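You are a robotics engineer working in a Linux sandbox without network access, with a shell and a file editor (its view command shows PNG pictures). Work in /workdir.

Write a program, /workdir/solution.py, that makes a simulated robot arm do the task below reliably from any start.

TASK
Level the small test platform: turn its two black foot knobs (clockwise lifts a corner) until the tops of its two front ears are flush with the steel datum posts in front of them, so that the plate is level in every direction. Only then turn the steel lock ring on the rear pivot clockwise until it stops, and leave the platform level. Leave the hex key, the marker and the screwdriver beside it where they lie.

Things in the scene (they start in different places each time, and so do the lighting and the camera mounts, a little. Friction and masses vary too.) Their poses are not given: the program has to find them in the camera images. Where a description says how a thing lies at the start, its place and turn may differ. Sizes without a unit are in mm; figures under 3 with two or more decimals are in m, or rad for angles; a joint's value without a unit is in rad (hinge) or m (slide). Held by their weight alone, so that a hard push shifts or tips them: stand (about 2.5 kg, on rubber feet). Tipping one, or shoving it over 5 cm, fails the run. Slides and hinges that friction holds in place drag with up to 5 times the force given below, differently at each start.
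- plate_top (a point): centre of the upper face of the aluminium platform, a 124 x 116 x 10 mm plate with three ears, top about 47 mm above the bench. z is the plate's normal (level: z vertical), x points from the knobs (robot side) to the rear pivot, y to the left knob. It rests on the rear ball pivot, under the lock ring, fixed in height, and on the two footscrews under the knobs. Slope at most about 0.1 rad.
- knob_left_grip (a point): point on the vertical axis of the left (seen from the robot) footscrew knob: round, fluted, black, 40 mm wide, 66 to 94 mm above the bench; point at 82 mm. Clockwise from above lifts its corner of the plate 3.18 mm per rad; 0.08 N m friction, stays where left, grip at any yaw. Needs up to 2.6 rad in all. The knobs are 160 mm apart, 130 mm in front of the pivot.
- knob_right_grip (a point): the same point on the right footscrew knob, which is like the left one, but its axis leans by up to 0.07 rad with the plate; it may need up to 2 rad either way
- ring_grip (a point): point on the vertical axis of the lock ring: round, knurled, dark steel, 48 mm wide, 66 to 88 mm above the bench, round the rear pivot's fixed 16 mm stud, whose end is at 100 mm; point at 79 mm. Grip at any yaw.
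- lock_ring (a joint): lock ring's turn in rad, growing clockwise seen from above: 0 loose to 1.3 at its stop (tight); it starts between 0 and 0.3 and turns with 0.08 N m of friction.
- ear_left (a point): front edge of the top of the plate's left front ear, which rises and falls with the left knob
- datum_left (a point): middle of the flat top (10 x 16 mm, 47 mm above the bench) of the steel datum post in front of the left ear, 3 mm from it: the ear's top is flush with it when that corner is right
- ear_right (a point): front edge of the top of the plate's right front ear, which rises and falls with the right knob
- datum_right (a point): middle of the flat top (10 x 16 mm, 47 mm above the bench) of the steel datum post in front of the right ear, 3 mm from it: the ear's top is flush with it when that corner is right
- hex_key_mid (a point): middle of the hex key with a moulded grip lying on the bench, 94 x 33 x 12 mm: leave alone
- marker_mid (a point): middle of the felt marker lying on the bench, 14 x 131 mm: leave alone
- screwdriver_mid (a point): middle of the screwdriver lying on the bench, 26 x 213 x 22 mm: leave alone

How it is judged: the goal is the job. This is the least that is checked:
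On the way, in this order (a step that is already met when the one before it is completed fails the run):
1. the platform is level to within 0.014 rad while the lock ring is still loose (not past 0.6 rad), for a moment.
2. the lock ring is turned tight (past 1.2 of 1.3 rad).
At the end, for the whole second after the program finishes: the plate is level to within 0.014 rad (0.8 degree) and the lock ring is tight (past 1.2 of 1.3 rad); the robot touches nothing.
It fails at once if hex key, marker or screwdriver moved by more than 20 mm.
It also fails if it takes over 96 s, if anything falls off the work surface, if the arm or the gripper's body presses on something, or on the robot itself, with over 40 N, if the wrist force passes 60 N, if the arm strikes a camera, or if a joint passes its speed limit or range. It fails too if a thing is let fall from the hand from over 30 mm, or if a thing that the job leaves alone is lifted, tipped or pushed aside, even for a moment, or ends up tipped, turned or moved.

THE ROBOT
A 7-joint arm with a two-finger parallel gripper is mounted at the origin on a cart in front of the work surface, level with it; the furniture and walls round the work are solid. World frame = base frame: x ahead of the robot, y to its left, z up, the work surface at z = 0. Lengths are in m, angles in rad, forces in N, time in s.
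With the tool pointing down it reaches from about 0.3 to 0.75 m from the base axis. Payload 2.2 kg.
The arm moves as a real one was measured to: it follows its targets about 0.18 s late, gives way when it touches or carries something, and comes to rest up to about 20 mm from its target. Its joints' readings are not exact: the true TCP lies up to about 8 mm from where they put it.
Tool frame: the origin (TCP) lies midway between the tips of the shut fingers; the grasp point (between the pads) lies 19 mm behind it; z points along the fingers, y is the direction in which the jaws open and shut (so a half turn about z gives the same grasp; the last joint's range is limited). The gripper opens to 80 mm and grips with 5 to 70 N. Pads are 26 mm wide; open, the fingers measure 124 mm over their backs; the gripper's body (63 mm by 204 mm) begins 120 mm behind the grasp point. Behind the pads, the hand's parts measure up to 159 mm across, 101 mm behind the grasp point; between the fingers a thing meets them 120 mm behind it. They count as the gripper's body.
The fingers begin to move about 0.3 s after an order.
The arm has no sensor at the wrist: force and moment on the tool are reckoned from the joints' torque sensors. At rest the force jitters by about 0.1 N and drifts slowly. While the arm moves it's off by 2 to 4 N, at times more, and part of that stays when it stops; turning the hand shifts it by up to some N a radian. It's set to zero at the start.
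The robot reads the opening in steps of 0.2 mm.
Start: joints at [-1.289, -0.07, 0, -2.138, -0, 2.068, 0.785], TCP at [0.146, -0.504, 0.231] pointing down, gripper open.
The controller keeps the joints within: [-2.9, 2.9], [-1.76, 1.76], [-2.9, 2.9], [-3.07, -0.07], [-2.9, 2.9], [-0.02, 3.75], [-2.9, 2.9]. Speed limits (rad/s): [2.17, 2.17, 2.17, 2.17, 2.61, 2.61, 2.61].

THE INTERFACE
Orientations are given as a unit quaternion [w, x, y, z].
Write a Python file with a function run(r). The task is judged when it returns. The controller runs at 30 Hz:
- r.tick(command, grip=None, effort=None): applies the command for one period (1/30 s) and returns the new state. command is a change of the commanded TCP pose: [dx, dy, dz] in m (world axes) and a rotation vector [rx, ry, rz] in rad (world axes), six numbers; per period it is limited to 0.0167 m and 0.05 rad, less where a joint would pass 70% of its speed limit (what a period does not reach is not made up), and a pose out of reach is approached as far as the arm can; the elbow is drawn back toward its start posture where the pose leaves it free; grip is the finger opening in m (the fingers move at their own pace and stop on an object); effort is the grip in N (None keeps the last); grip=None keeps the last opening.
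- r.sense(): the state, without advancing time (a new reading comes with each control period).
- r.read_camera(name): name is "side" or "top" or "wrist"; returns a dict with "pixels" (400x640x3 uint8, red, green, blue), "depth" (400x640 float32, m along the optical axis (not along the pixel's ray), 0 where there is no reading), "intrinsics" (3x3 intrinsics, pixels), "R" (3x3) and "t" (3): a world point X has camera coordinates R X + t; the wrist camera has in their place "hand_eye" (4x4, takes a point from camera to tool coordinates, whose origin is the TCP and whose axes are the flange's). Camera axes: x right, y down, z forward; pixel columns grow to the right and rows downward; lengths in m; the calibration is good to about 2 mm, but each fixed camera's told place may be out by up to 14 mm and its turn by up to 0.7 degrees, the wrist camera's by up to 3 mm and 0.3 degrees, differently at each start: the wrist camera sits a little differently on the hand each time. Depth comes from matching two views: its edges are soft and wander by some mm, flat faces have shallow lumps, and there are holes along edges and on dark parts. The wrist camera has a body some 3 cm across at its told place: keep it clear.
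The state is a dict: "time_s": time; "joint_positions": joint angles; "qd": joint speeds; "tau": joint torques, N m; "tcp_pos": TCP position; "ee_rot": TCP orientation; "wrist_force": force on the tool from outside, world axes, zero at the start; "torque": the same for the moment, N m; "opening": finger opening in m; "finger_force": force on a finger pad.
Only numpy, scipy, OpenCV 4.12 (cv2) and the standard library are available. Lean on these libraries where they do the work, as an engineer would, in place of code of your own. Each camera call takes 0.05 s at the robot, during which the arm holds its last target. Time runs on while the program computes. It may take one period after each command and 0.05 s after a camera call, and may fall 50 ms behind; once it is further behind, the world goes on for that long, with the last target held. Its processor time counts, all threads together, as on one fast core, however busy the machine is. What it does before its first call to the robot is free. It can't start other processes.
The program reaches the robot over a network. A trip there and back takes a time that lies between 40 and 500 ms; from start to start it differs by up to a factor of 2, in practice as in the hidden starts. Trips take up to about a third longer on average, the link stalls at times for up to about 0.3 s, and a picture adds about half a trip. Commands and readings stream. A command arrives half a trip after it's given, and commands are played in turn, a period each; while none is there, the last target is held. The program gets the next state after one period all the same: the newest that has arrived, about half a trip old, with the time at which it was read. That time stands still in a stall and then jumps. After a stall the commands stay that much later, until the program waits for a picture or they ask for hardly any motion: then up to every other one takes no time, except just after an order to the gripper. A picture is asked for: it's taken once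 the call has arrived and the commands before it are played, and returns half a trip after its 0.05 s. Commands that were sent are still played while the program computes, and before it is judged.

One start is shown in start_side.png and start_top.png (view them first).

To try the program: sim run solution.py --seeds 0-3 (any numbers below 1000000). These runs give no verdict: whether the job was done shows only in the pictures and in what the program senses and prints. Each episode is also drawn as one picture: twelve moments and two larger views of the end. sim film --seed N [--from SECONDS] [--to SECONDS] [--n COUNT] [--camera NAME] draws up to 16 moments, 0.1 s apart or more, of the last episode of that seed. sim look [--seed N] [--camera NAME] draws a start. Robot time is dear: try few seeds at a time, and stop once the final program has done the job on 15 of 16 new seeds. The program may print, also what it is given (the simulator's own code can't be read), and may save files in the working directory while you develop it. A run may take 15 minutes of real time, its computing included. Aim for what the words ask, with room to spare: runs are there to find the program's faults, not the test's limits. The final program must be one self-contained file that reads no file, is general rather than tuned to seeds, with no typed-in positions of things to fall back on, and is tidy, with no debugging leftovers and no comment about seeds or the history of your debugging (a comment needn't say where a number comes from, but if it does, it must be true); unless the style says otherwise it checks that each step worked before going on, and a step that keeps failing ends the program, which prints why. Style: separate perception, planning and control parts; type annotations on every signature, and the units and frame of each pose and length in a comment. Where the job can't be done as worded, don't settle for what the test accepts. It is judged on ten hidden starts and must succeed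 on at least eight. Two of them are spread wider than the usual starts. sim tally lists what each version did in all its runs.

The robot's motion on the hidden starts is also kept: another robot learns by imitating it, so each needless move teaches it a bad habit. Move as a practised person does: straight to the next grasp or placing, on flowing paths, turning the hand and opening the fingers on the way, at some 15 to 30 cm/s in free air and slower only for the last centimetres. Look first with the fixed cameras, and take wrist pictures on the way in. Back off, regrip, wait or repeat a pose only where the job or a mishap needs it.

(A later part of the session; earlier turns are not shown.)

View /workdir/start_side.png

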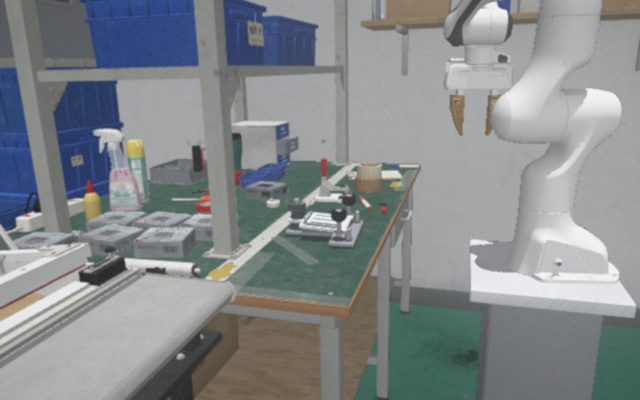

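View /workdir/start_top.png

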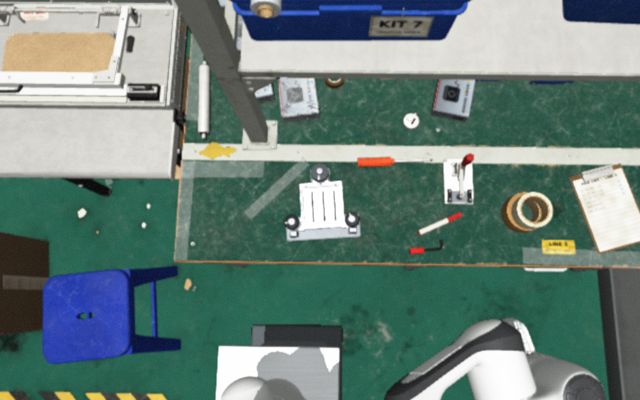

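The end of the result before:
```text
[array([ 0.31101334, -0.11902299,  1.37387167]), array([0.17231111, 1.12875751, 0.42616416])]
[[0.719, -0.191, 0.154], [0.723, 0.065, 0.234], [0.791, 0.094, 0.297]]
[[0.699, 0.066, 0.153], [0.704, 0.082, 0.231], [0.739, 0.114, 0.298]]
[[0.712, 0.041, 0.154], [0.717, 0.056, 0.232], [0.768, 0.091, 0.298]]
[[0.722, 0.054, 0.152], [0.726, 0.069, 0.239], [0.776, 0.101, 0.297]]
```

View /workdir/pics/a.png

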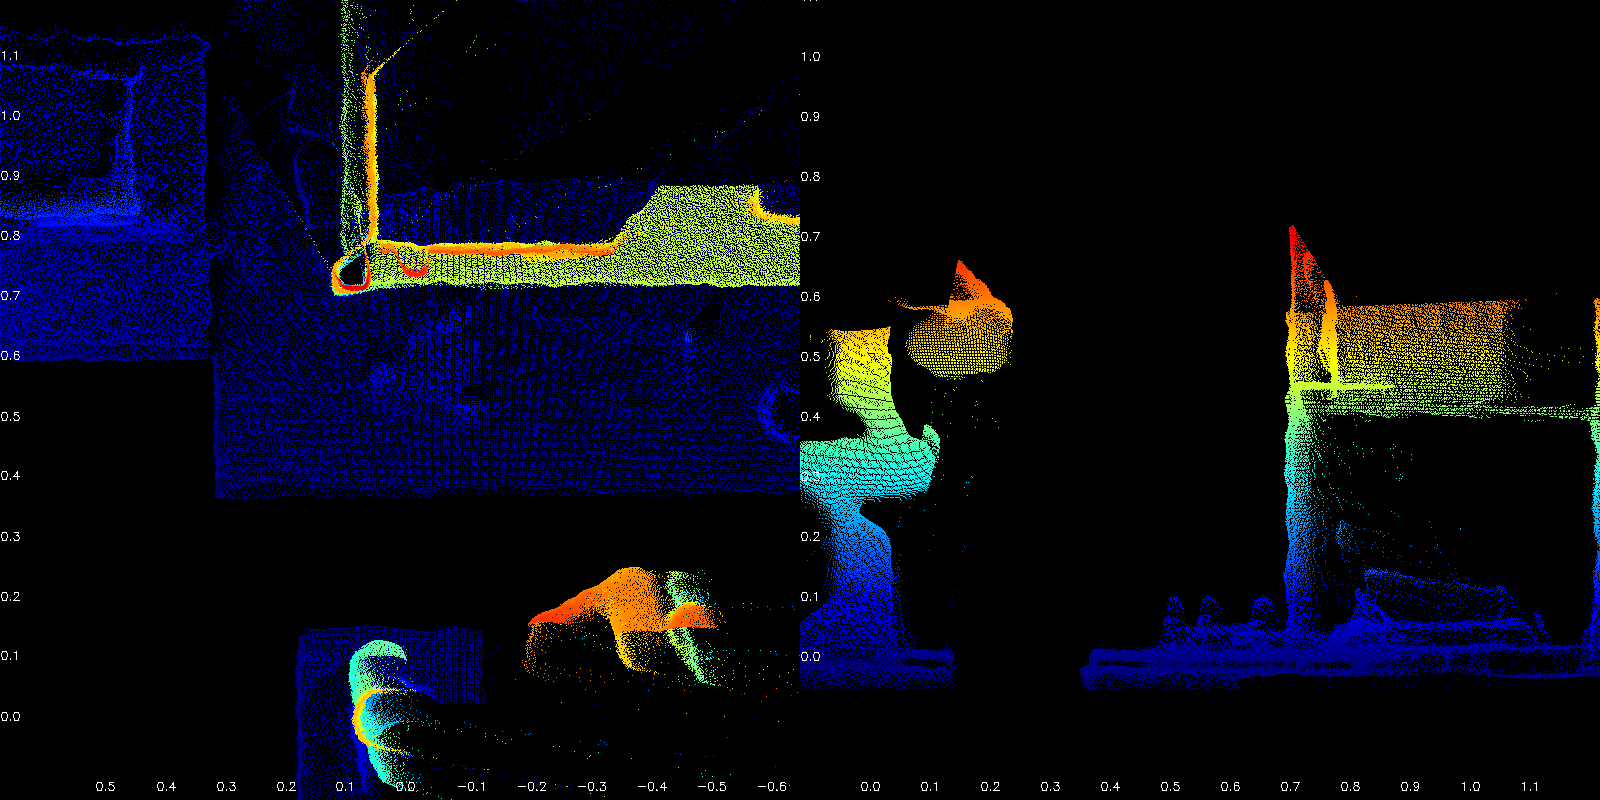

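```bash
cd /workdir; cat > lib0.py <<'E'
import numpy as np, cv2, pickle, time, itertools
from scipy.spatial.transform import Rotation as Rot
def cloud(c,R=None,t=None):
    K=c['intrinsics']
    if R is None: R=c['R'];t=c['t']
    v,u=np.mgrid[:400,:640];z=c['depth']
    return (np.stack([(u-K[0,2])/K[0,0]*z,(v-K[1,2])/K[1,1]*z,z],-1)-t)@R, z>0
def coarse(c):
    P,m=cloud(c)
    roi=m&(P[...,0]>.3)&(P[...,0]<.8)&(abs(P[...,1])<.45)
    b=P[roi&(abs(P[...,2])<.04)][::7]
    k=np.ones(len(b),bool)
    for th in(.02,.01,.006):
        A=np.c_[b[:,:2],np.ones(len(b))];w=np.linalg.lstsq(A[k],b[k,2],rcond=None)[0];k=abs(A@w-b[:,2])<th
    h=P[...,2]-P[...,:2]@w[:2]-w[2]
    n,L=cv2.connectedComponents((roi&(h>.068)&(h<.12)).astype(np.uint8))
    C=[P[L==i].mean(0)[:2] for i in range(1,n) if 40<(L==i).sum()<500]
    best=None
    for l,r_,g in itertools.permutations(C,3):
        y=(l-r_)/np.linalg.norm(l-r_);x=np.array([y[1],-y[0]])
        e=abs(np.linalg.norm(l-r_)-.16)+np.linalg.norm((l+r_)/2+.13*x-g)
        if best is None or e<best[0]:best=(e,l,r_,g,np.arctan2(x[1],x[0]))
    return best
def quat(s): return Rot.from_quat(np.roll(s['ee_rot'],-1))
def down(yaw,tilt=0): return Rot.from_euler('z',yaw)*Rot.from_euler('x',np.pi)*Rot.from_euler('y',tilt)
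E
python3 -c "
from lib0 import *
import glob
for f in sorted(glob.glob('data/s_*.pkl')): print(coarse(pickle.load(open(f,'rb'))['top']))
"
cat lib0.py > e1.py; cat >> e1.py <<'E'
def run(r):
    s=r.sense();top=r.read_camera('top');side=r.read_camera('side')
    e,l,rr,g,yaw=coarse(top)
    st=dict(p=s['tcp_pos'].copy(),yaw=-1.289,tilt=0.);log=[];shots=[]
    def go(p,y,tilt,T,hold=1.0):
        n=int(T*30);p0=st['p'].copy();y0=st['yaw'];t0=st['tilt']
        for i in range(1,n+1+int(hold*30)):
            u=min(i/n,1);u=u*u*(3-2*u)
            q=p0+(p-p0)*u;yy=y0+(y-y0)*u;tt=t0+(tilt-t0)*u
            d=np.r_[q-st['p'],(down(yy,tt)*down(st['yaw'],st['tilt']).inv()).as_rotvec()]
            s=r.tick(d);st.update(p=q,yaw=yy,tilt=tt);log.append((q,yy,tt,s))
    def shot():
        c=r.read_camera('wrist');s=r.tick(np.zeros(6));shots.append((c,s));print(s['time_s'],(s['tcp_pos']-st['p']).round(4),(quat(s)*down(st['yaw'],st['tilt']).inv()).as_rotvec().round(4),s['wrist_force'].round(1),s['torque'].round(2))
    m=(l+rr)/2;x=np.array([np.cos(yaw),np.sin(yaw)])
    go(np.r_[m-.0*x,.2],yaw,0,2.8);shot()
    go(np.r_[m-.0*x,.13],yaw,0,1);shot()
    go(np.r_[m,.13],yaw+np.pi/2,0,1.8);shot()
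    go(np.r_[m+.04*x,.13],yaw+np.pi,0,1.8);shot()
    go(np.r_[m+.04*x,.08],yaw+np.pi,0,1);shot();shot()
    go(np.r_[m+.04*x,.13],yaw+np.pi,0,1,0)
    go(np.r_[l,.13],yaw+2.3,0,1.2);shot()
    go(np.r_[rr,.13],yaw+2.3,0,1.2);shot()
    pickle.dump(dict(top=top,side=side,log=log,shots=shots),open('data/e1_%d.pkl'%int(time.time()*1000),'wb'))
E
sim run e1.py --seeds 0-1
```

```text
(np.float64(0.010428766304128197), array([0.58275835, 0.01750583]), array([ 0.52522757, -0.12528106]), array([ 0.67108584, -0.09983798]), np.float64(-0.3830155840441146))
(np.float64(0.007911738932913914), array([0.49203724, 0.07206633]), array([ 0.51704058, -0.08012977]), array([0.63081051, 0.01628212]), np.float64(0.162829270284924))
(np.float64(0.01628335044648433), array([ 0.48926879, -0.03980264]), array([ 0.51167295, -0.1914217 ]), array([ 0.62431515, -0.08833075]), np.float64(0.14670448678950435))
(np.float64(0.008894524459997019), array([ 0.57708621, -0.04478873]), array([ 0.51759383, -0.18656511]), array([ 0.66518032, -0.1676733 ]), np.float64(-0.3973059523956932))
seed 0: ran (21.95 s)
  peaks (forces smoothed over 0.04 s; joint_speed as a share of its limit): {'wrist_N': 0.81, 'joint_speed': 0.5}
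  printed:
    4.2333 [-0.0053  0.001  -0.0033] [ 0.0066 -0.0048  0.0081] [-6.2  0.6 -0.9] [0.03 1.13 0.29]
    6.425 [-0.0031  0.0005 -0.0015] [0.01   0.0142 0.0121] [-4.  -0.3 -1.3] [-0.14  0.69  0.16]
    9.425 [-0.0027  0.0017 -0.0017] [ 0.0057  0.0142 -0.0227] [-6.1 -7.6 -0.4] [-1.47  1.01  0.52]
    12.4333 [-0.005   0.0022 -0.0033] [ 0.0044 -0.0067 -0.023 ] [ 0.6 -6.1 -1.4] [-1.18 -0.24  0.21]
    14.625 [-0.0052  0.0007 -0.0019] [ 0.0005  0.0181 -0.0201] [ 0.6 -8.4 -1. ] [-1.54 -0.26  0.3 ]
    14.8 [-0.0052  0.0006 -0.002 ] [ 0.0002  0.0181 -0.0199] [ 0.7 -8.2 -1.1] [-1.49 -0.3   0.3 ]
    18.2 [ 0.0063 -0.0032 -0.0067] [-0.0084  0.0004  0.0212] [ -3.7 -10.4  -3.8] [-1.92  0.41  0.5 ]
    20.5833 [ 0.0005 -0.0027 -0.0052] [-0.0118  0.0246 -0.0142] [-1.2 -7.5 -0.3] [-1.45  0.1   0.41]
seed 1: ran (22.03 s)
  peaks (forces smoothed over 0.04 s; joint_speed as a share of its limit): {'wrist_N': 1.1, 'joint_speed': 0.49}
  printed:
    4.2917 [-0.0083  0.0017 -0.0019] [ 0.0053  0.0051 -0.0192] [ 0.7  7.5 -1.8] [0.14 0.17 0.63]
    6.4917 [-0.0032  0.0018 -0.0004] [ 0.0132  0.0136 -0.0001] [0.1 4.8 0.8] [ 0.03 -0.06  0.39]
    9.4917 [-0.0031  0.0024 -0.0004] [ 0.0086  0.0137 -0.0252] [-3.8  6.5  1.1] [0.05 0.04 0.37]
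    12.4833 [-0.0064  0.0026 -0.0029] [ 0.0094 -0.0028 -0.0247] [-4.4  0.1  0.7] [-0.11  0.05  0.03]
    14.675 [-0.0027  0.0018  0.0005] [ 0.009   0.0121 -0.0258] [-3.   3.8 -0.5] [-0.06 -0.37 -0.32]
    14.8667 [-0.0027  0.0018  0.0005] [ 0.0089  0.0121 -0.0257] [-3.2  3.9 -0.5] [-0.06 -0.36 -0.33]
    18.25 [ 0.0009 -0.0014 -0.0052] [0.0007 0.0211 0.0159] [-3.2  4.3 -0.1] [-0.06 -0.05 -0.  ]
    20.6583 [-0.0078  0.0025 -0.0023] [ 0.0009  0.0054 -0.0198] [-5.1  2.5 -1.2] [-0.16 -0.02  0.22]
seed 0 drawn, picture: /workdir/pics/film_6_0.png
seed 1 drawn, picture: /workdir/pics/film_6_1.png
2 run
```

```bash
cd /workdir; cat > v2.py <<'E'
from lib0 import *
import glob,sys
def wcloud(c,s):
    T=np.eye(4);T[:3,:3]=quat(s).as_matrix();T[:3,3]=s['tcp_pos'];T=T@c['hand_eye']
    R=T[:3,:3].T;return cloud(c,R,-R@T[:3,3])
if __name__=='__main__':
  d=pickle.load(open(sorted(glob.glob('data/e1_*'))[0],'rb'))
  for nm,idx in (('a',(0,1,2)),('b',(3,4,6))):
    rows=[]
    for i in idx:
        c,s=d['shots'][i];P,m=wcloud(c,s)
        h=np.clip((P[...,2]+0.01)/0.12,0,1)*255
        hc=cv2.applyColorMap(h.astype(np.uint8),cv2.COLORMAP_TURBO);hc[~m]=0
        rows.append(np.hstack([c['pixels'][...,::-1],hc]))
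    cv2.imwrite('pics/%s.png'%nm,cv2.resize(np.vstack(rows),None,fx=1.3,fy=1.3))
E
python3 v2.py
```

View /workdir/pics/a.png

View /workdir/pics/b.png

View /workdir/pics/film_6_0.png

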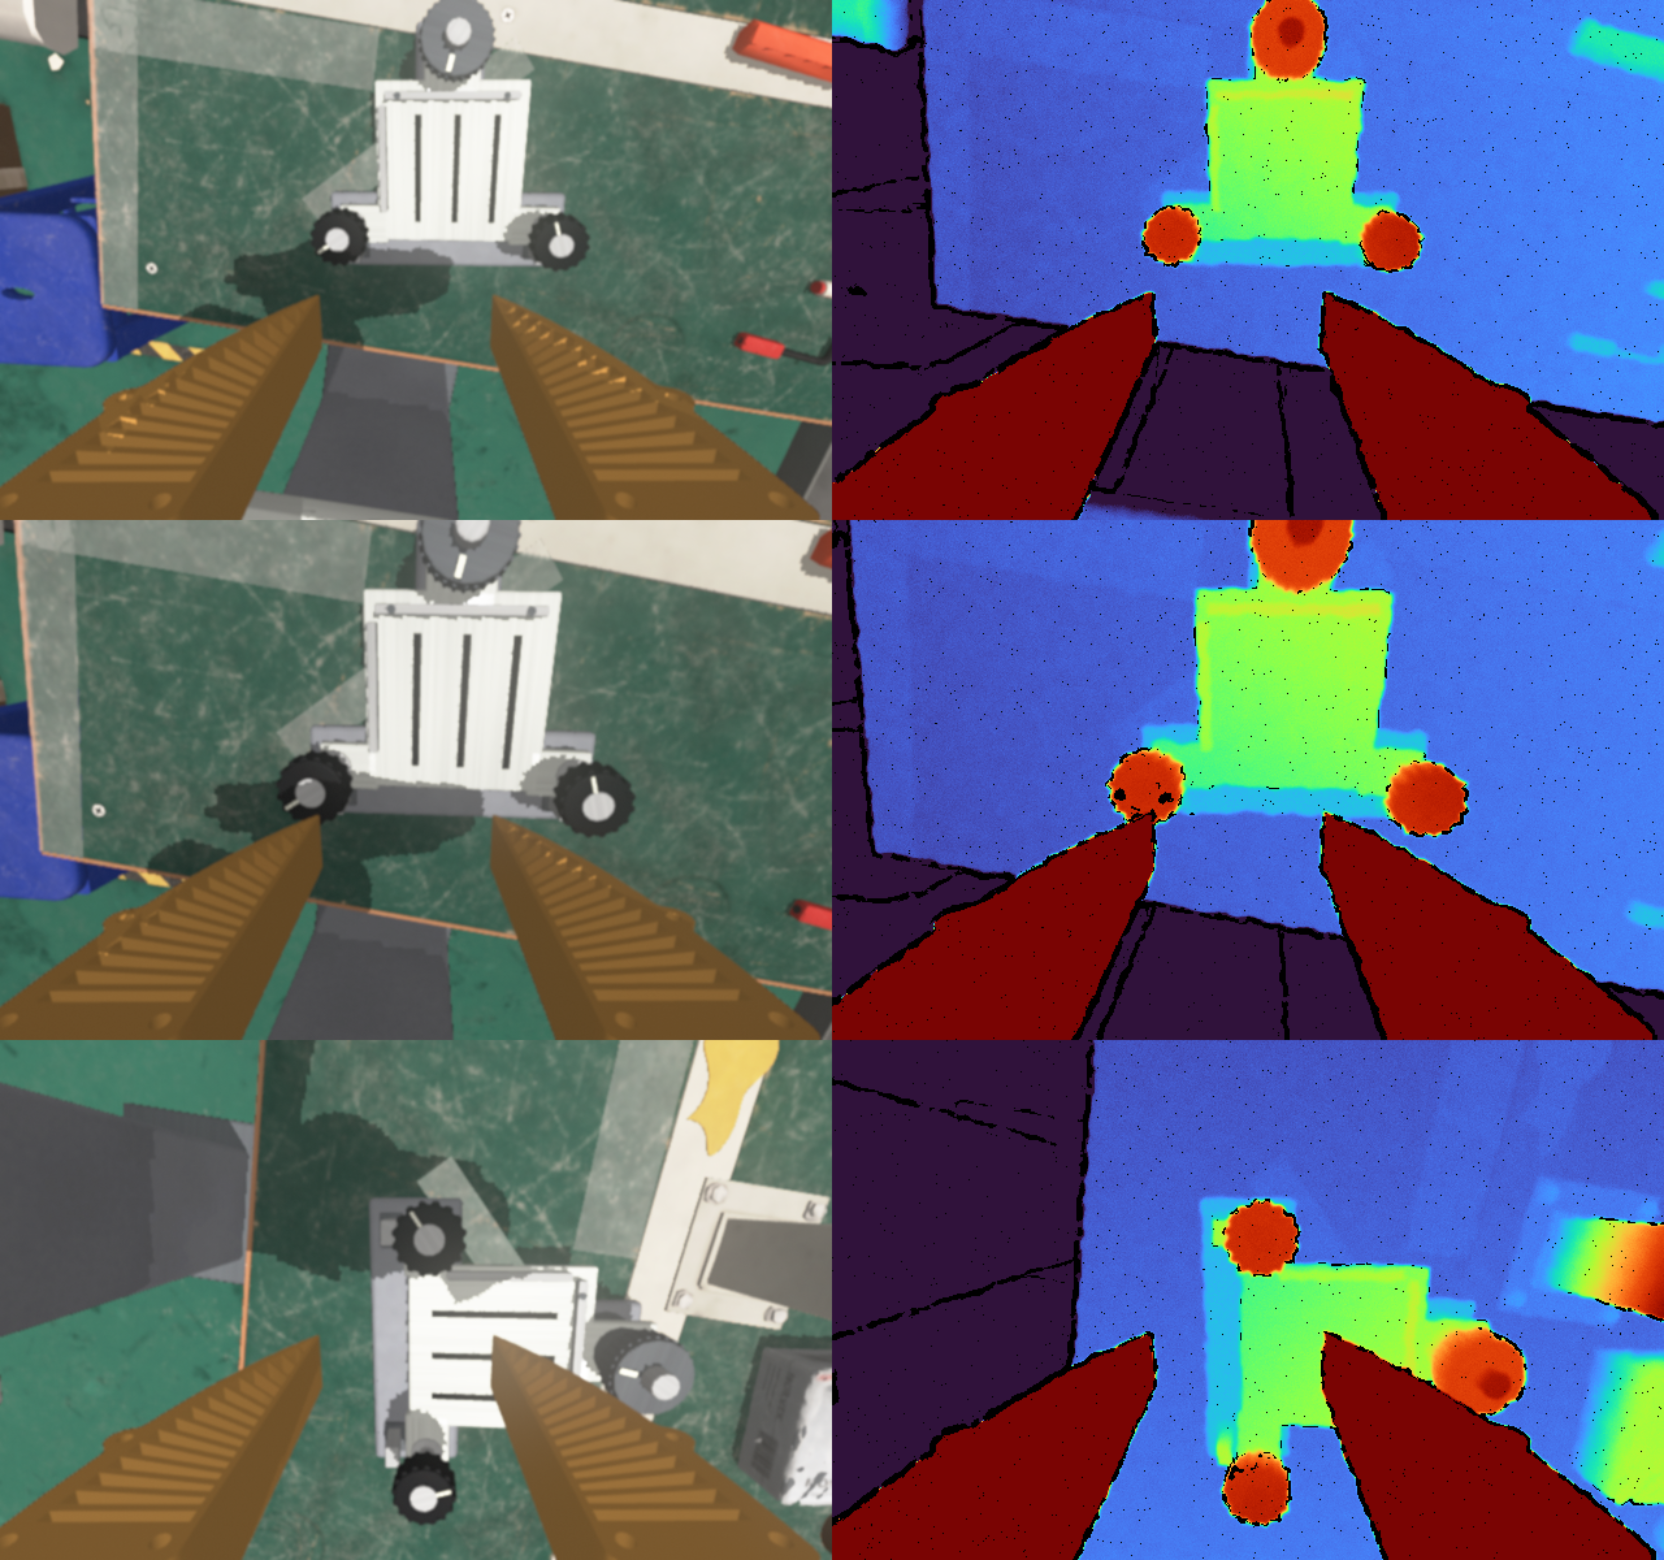

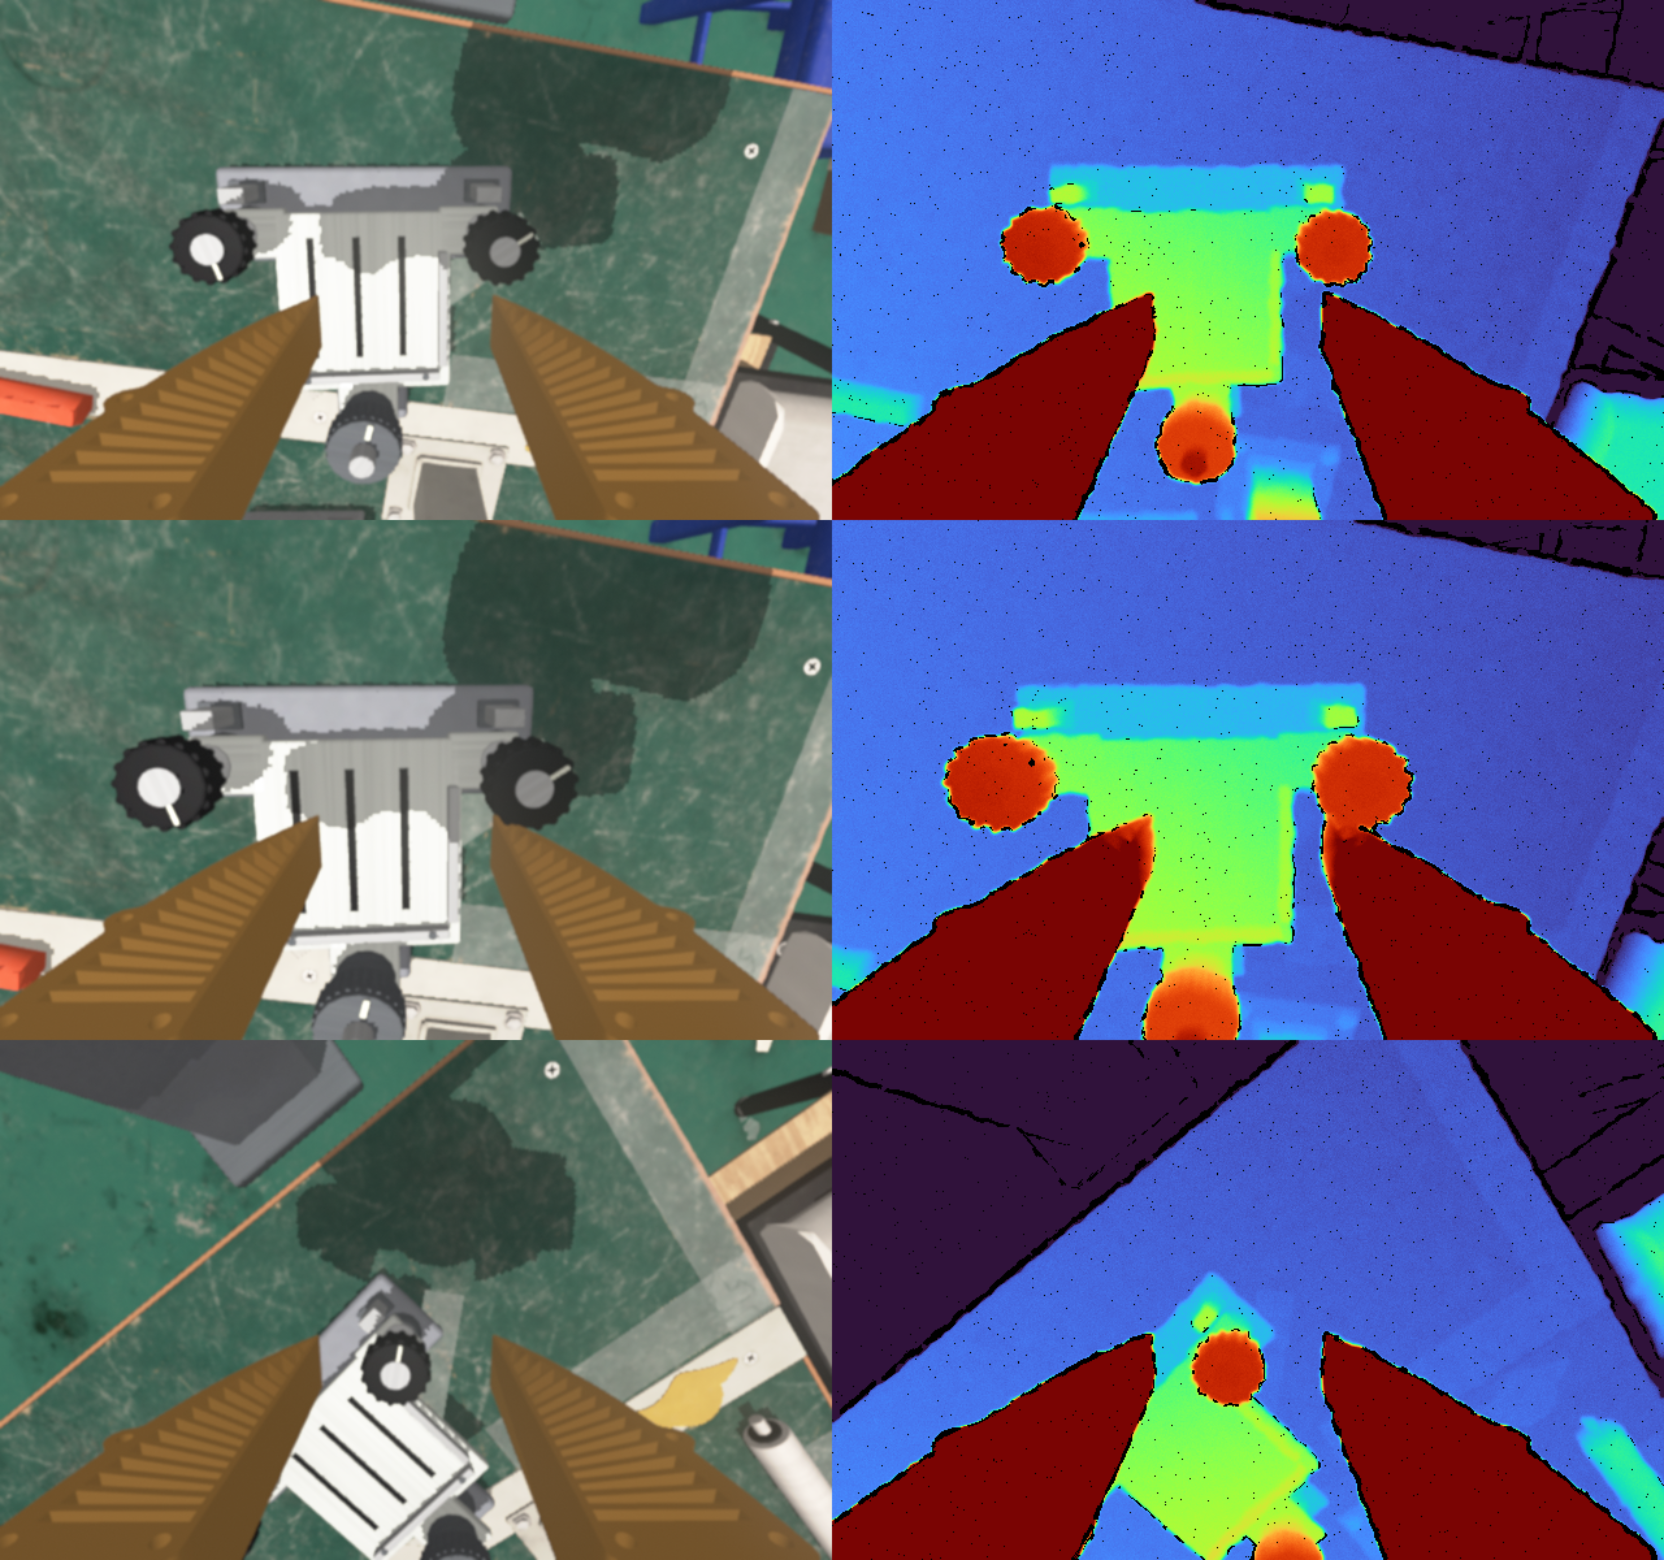

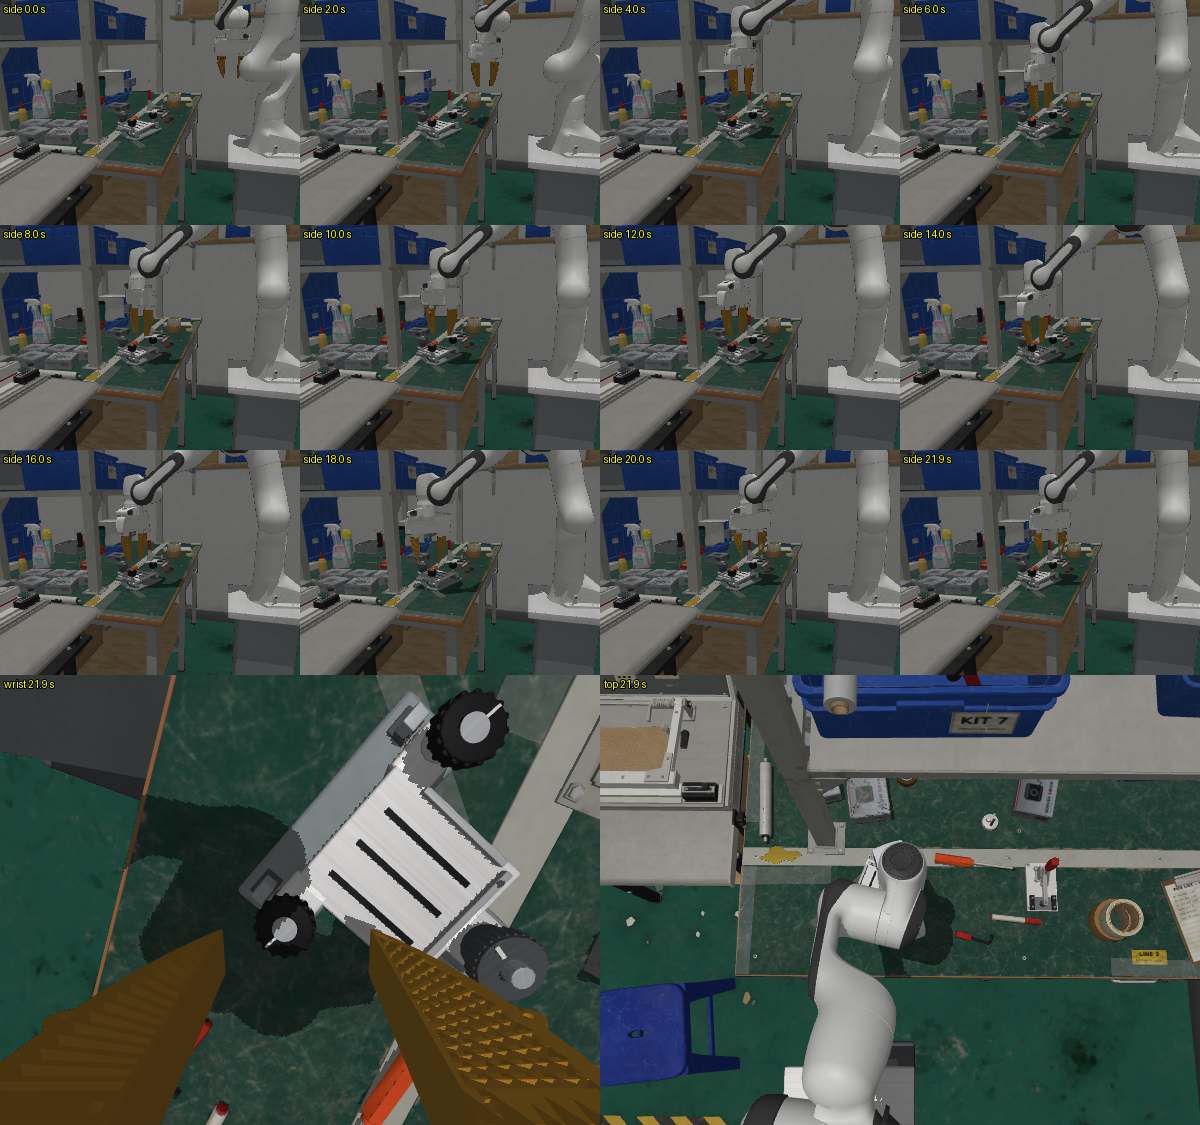

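```bash
cd /workdir; cat > v3.py <<'E'
from v2 import *
from scipy.optimize import least_squares
def plane(b,ths):
    A=np.c_[b[:,:2],np.ones(len(b))];k=np.ones(len(b),bool)
    for th in ths:
        w=np.linalg.lstsq(A[k],b[k,2],rcond=None)[0];k=abs(A@w-b[:,2])<th
    return w,k
def analyse(c,s,co):
    e,l,rr,g,yaw=co
    P,m=wcloud(c,s);ctr=(l+rr+g)/3
    near=m&(np.linalg.norm(P[...,:2]-ctr,axis=-1)<.2)
    b=P[near&(abs(P[...,2])<.018)];w,k=plane(b,(.006,.003,.0015,.0012))
    n=np.r_[-w[:2],1];n/=np.linalg.norm(n)
    Rl=Rot.align_vectors([[0,0,1]],[n])[0].as_matrix();o=np.r_[ctr,ctr@w[:2]+w[2]]
    Q=(P-o)@Rl.T+np.r_[ctr,0]
    cs=[]
    for p,(lo,hi) in((l,(.088,.1)),(rr,(.088,.1)),(g,(.083,.104))):
        for rad in(.04,.032):
            kk=m&(np.linalg.norm(Q[...,:2]-p,axis=-1)<rad)&(Q[...,2]>lo)&(Q[...,2]<hi)
            if kk.sum()>50:p=Q[kk][:,:2].mean(0)
        cs.append(np.r_[p,np.median(Q[kk][:,2]) if kk.sum() else 0])
    L,R_,G=cs;y=(L-R_)[:2];dist=np.linalg.norm(y);y/=dist;x=np.array([y[1],-y[0]])
    S=np.dstack([(Q[...,:2]-(L+R_)[:2]/2)@x,(Q[...,:2]-(L+R_)[:2]/2)@y,Q[...,2]])
    kk=m&(S[...,0]>-.005)&(S[...,0]<.08)&(abs(S[...,1])<.042)&(S[...,2]>.03)&(S[...,2]<.06)
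    wp,k2=plane(S[kk],(.003,.0015,.001,.001))
    dat=[np.median(S[...,2][m&(abs(S[...,0]+.028)<.003)&(abs(S[...,1]-sg*.08)<.005)&(S[...,2]<.06)]) for sg in(1,-1)]
    print('bench',w[:2].round(4),round(o[2],4),'plate',wp.round(4),'piv %.4f'%(wp[0]*.13+wp[2]),k2.sum(),'dat',np.round(dat,4),'L',L.round(4),'R',R_.round(4),'G',G.round(4),round(dist,4))
    return S,m,wp
def ortho(S,m,val,res=.0005):
    im=np.zeros((640,640,3),np.uint8);o=np.argsort(S[m][:,2]);Z=S[m][o];v=val[m][o]
    k=Z[:,2]<.105;Z=Z[k];v=v[k]
    for dr in(0,1,2):
      for dc in(0,1,2):
        r=((.21-Z[:,0])/res).astype(int)+dr-1;c=((.16-Z[:,1])/res).astype(int)+dc-1;k=(r>=0)&(r<640)&(c>=0)&(c<640);im[r[k],c[k]]=v[k]
    return im
if __name__=='__main__':
  for fi,f in enumerate(sorted(glob.glob('data/e1_*'))):
    d=pickle.load(open(f,'rb'));co=coarse(d['top']);ims=[];print(co)
    for i,(c,s) in enumerate(d['shots']):
        S,m,wp=analyse(c,s,co)
        if i in(0,3,4):
            h=np.where(S[...,2]<.008,S[...,2],np.where(S[...,2]<.028,S[...,2]-.02,np.where(S[...,2]<.07,S[...,2]-S[...,:2]@wp[:2]-wp[2],S[...,2]-.094)))
            hc=cv2.applyColorMap((np.clip(h/.004+.5,0,1)*255).astype(np.uint8),cv2.COLORMAP_TURBO)
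            ims.append(np.vstack([ortho(S,m,hc),ortho(S,m,c['pixels'][...,::-1])]))
    cv2.imwrite('pics/%s.png'%'ab'[fi],np.hstack(ims))
E
python3 v3.py 2>&1 | grep -v -i warn
```

View /workdir/pics/a.png

View /workdir/pics/b.png

```text
  return _methods._mean(a, axis=axis, dtype=dtype,
  ret = ret.dtype.type(ret / rcount)
(np.float64(0.007911738932913914), array([0.49203724, 0.07206633]), array([ 0.51704058, -0.08012977]), array([0.63081051, 0.01628212]), np.float64(0.162829270284924))
bench [ 0.0058 -0.0153] 0.0049 plate [ 0.0714 -0.0364  0.0372] piv 0.0465 5344 dat [0.0516 0.0237] L [0.5069 0.0483 0.0931] R [ 0.5247 -0.1023  0.093 ] G [ 0.6416 -0.0106  0.0871] 0.1517
bench [ 0.0067 -0.014 ] 0.0043 plate [ 0.0742 -0.0374  0.0371] piv 0.0468 8802 dat [   nan 0.0388] L [0.508  0.0503 0.0932] R [ 0.5259 -0.1     0.0931] G [ 0.6346 -0.0096  0.0871] 0.1514
bench [ 0.0078 -0.0165] 0.0044 plate [ 0.0715 -0.0383  0.0369] piv 0.0462 5718 dat [0.0443 0.0345] L [0.5047 0.0497 0.0933] R [ 0.5247 -0.1013  0.0927] G [ 0.6393 -0.0086  0.087 ] 0.1523
bench [ 0.0087 -0.0164] 0.0043 plate [ 0.074  -0.0363  0.0369] piv 0.0465 7295 dat [0.0413 0.0227] L [0.5062 0.0488 0.0932] R [ 0.5256 -0.1019  0.093 ] G [ 0.6407 -0.0098  0.0872] 0.152
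bench [ 0.0088 -0.0158] 0.0038 plate [ 0.0752 -0.037   0.0369] piv 0.0467 9875 dat [0.0455 0.0215] L [0.5075 0.0493 0.0933] R [ 0.5257 -0.1004  0.0929] G [ 0.6355 -0.0091  0.087 ] 0.1508
bench [ 0.0087 -0.0157] 0.0038 plate [ 0.0748 -0.0373  0.0369] piv 0.0466 9879 dat [0.0454 0.0209] L [0.5074 0.0493 0.0932] R [ 0.5254 -0.1005  0.0929] G [ 0.6354 -0.0096  0.087 ] 0.1509
bench [ 0.0098 -0.0164] 0.0056 plate [ 0.0745 -0.0318  0.0363] piv 0.0460 5388 dat [0.0157    nan] L [0.5042 0.0517 0.0932] R [ 0.517  -0.0801  0.0977] G [0.6277 0.0029 0.0856] 0.1324
bench [ 0.0061 -0.017 ] 0.0029 plate [ 0.0729 -0.0382  0.0368] piv 0.0463 6936 dat [0.036  0.0207] L [0.505  0.0463 0.0932] R [ 0.5247 -0.1037  0.0929] G [6.352e-01 2.000e-04 8.680e-02] 0.1513
(np.float64(0.010428766304128197), array([0.58275835, 0.01750583]), array([ 0.52522757, -0.12528106]), array([ 0.67108584, -0.09983798]), np.float64(-0.3830155840441146))
bench [ 0.0057 -0.0134] 0.0005 plate [ 0.0466 -0.067   0.0417] piv 0.0478 5264 dat [0.0578 0.052 ] L [0.5759 0.01   0.0943] R [ 0.5164 -0.1312  0.0945] G [ 0.6645 -0.1108  0.089 ] 0.1532
bench [ 0.0067 -0.0127] 0.0008 plate [ 0.0446 -0.0658  0.0419] piv 0.0477 8493 dat [nan nan] L [0.5793 0.012  0.0944] R [ 0.5186 -0.1323  0.0948] G [ 0.6631 -0.1082  0.0889] 0.1565
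bench [ 0.0008 -0.0154] 0.0005 plate [ 0.046  -0.0663  0.0417] piv 0.0477 7089 dat [0.0465 0.0337] L [0.5776 0.0121 0.0945] R [ 0.5186 -0.131   0.0945] G [ 0.6665 -0.1075  0.089 ] 0.1548
bench [ 0.0043 -0.0212] 0.0007 plate [ 0.0462 -0.0633  0.0416] piv 0.0476 7985 dat [0.0433 0.0263] L [0.579  0.0142 0.0944] R [ 0.5186 -0.1279  0.0944] G [ 0.6665 -0.1063  0.0889] 0.1545
bench [ 0.0048 -0.0206] 0.0008 plate [ 0.0462 -0.0652  0.0416] piv 0.0476 11766 dat [0.0436 0.0284] L [0.5786 0.0154 0.0944] R [ 0.5196 -0.1265  0.0944] G [ 0.6635 -0.1033  0.0887] 0.1536
bench [ 0.0049 -0.0201] 0.0008 plate [ 0.0468 -0.066   0.0416] piv 0.0476 11817 dat [0.0434 0.0357] L [0.5788 0.0155 0.0943] R [ 0.52   -0.1265  0.0944] G [ 0.6635 -0.1033  0.0888] 0.1537
bench [ 0.0053 -0.0173] 0.0023 plate [ 0.042  -0.064   0.0415] piv 0.0469 5640 dat [0.0363    nan] L [0.579  0.0157 0.0943] R [ 0.5252 -0.1253  0.091 ] G [ 0.6662 -0.1019  0.0886] 0.1509
bench [-0.0003 -0.0176] -0.0008 plate [ 0.0464 -0.0657  0.0416] piv 0.0476 8783 dat [0.0432 0.0294] L [0.5783 0.0116 0.0943] R [ 0.5192 -0.131   0.0945] G [ 0.6663 -0.1081  0.089 ] 0.1544
```

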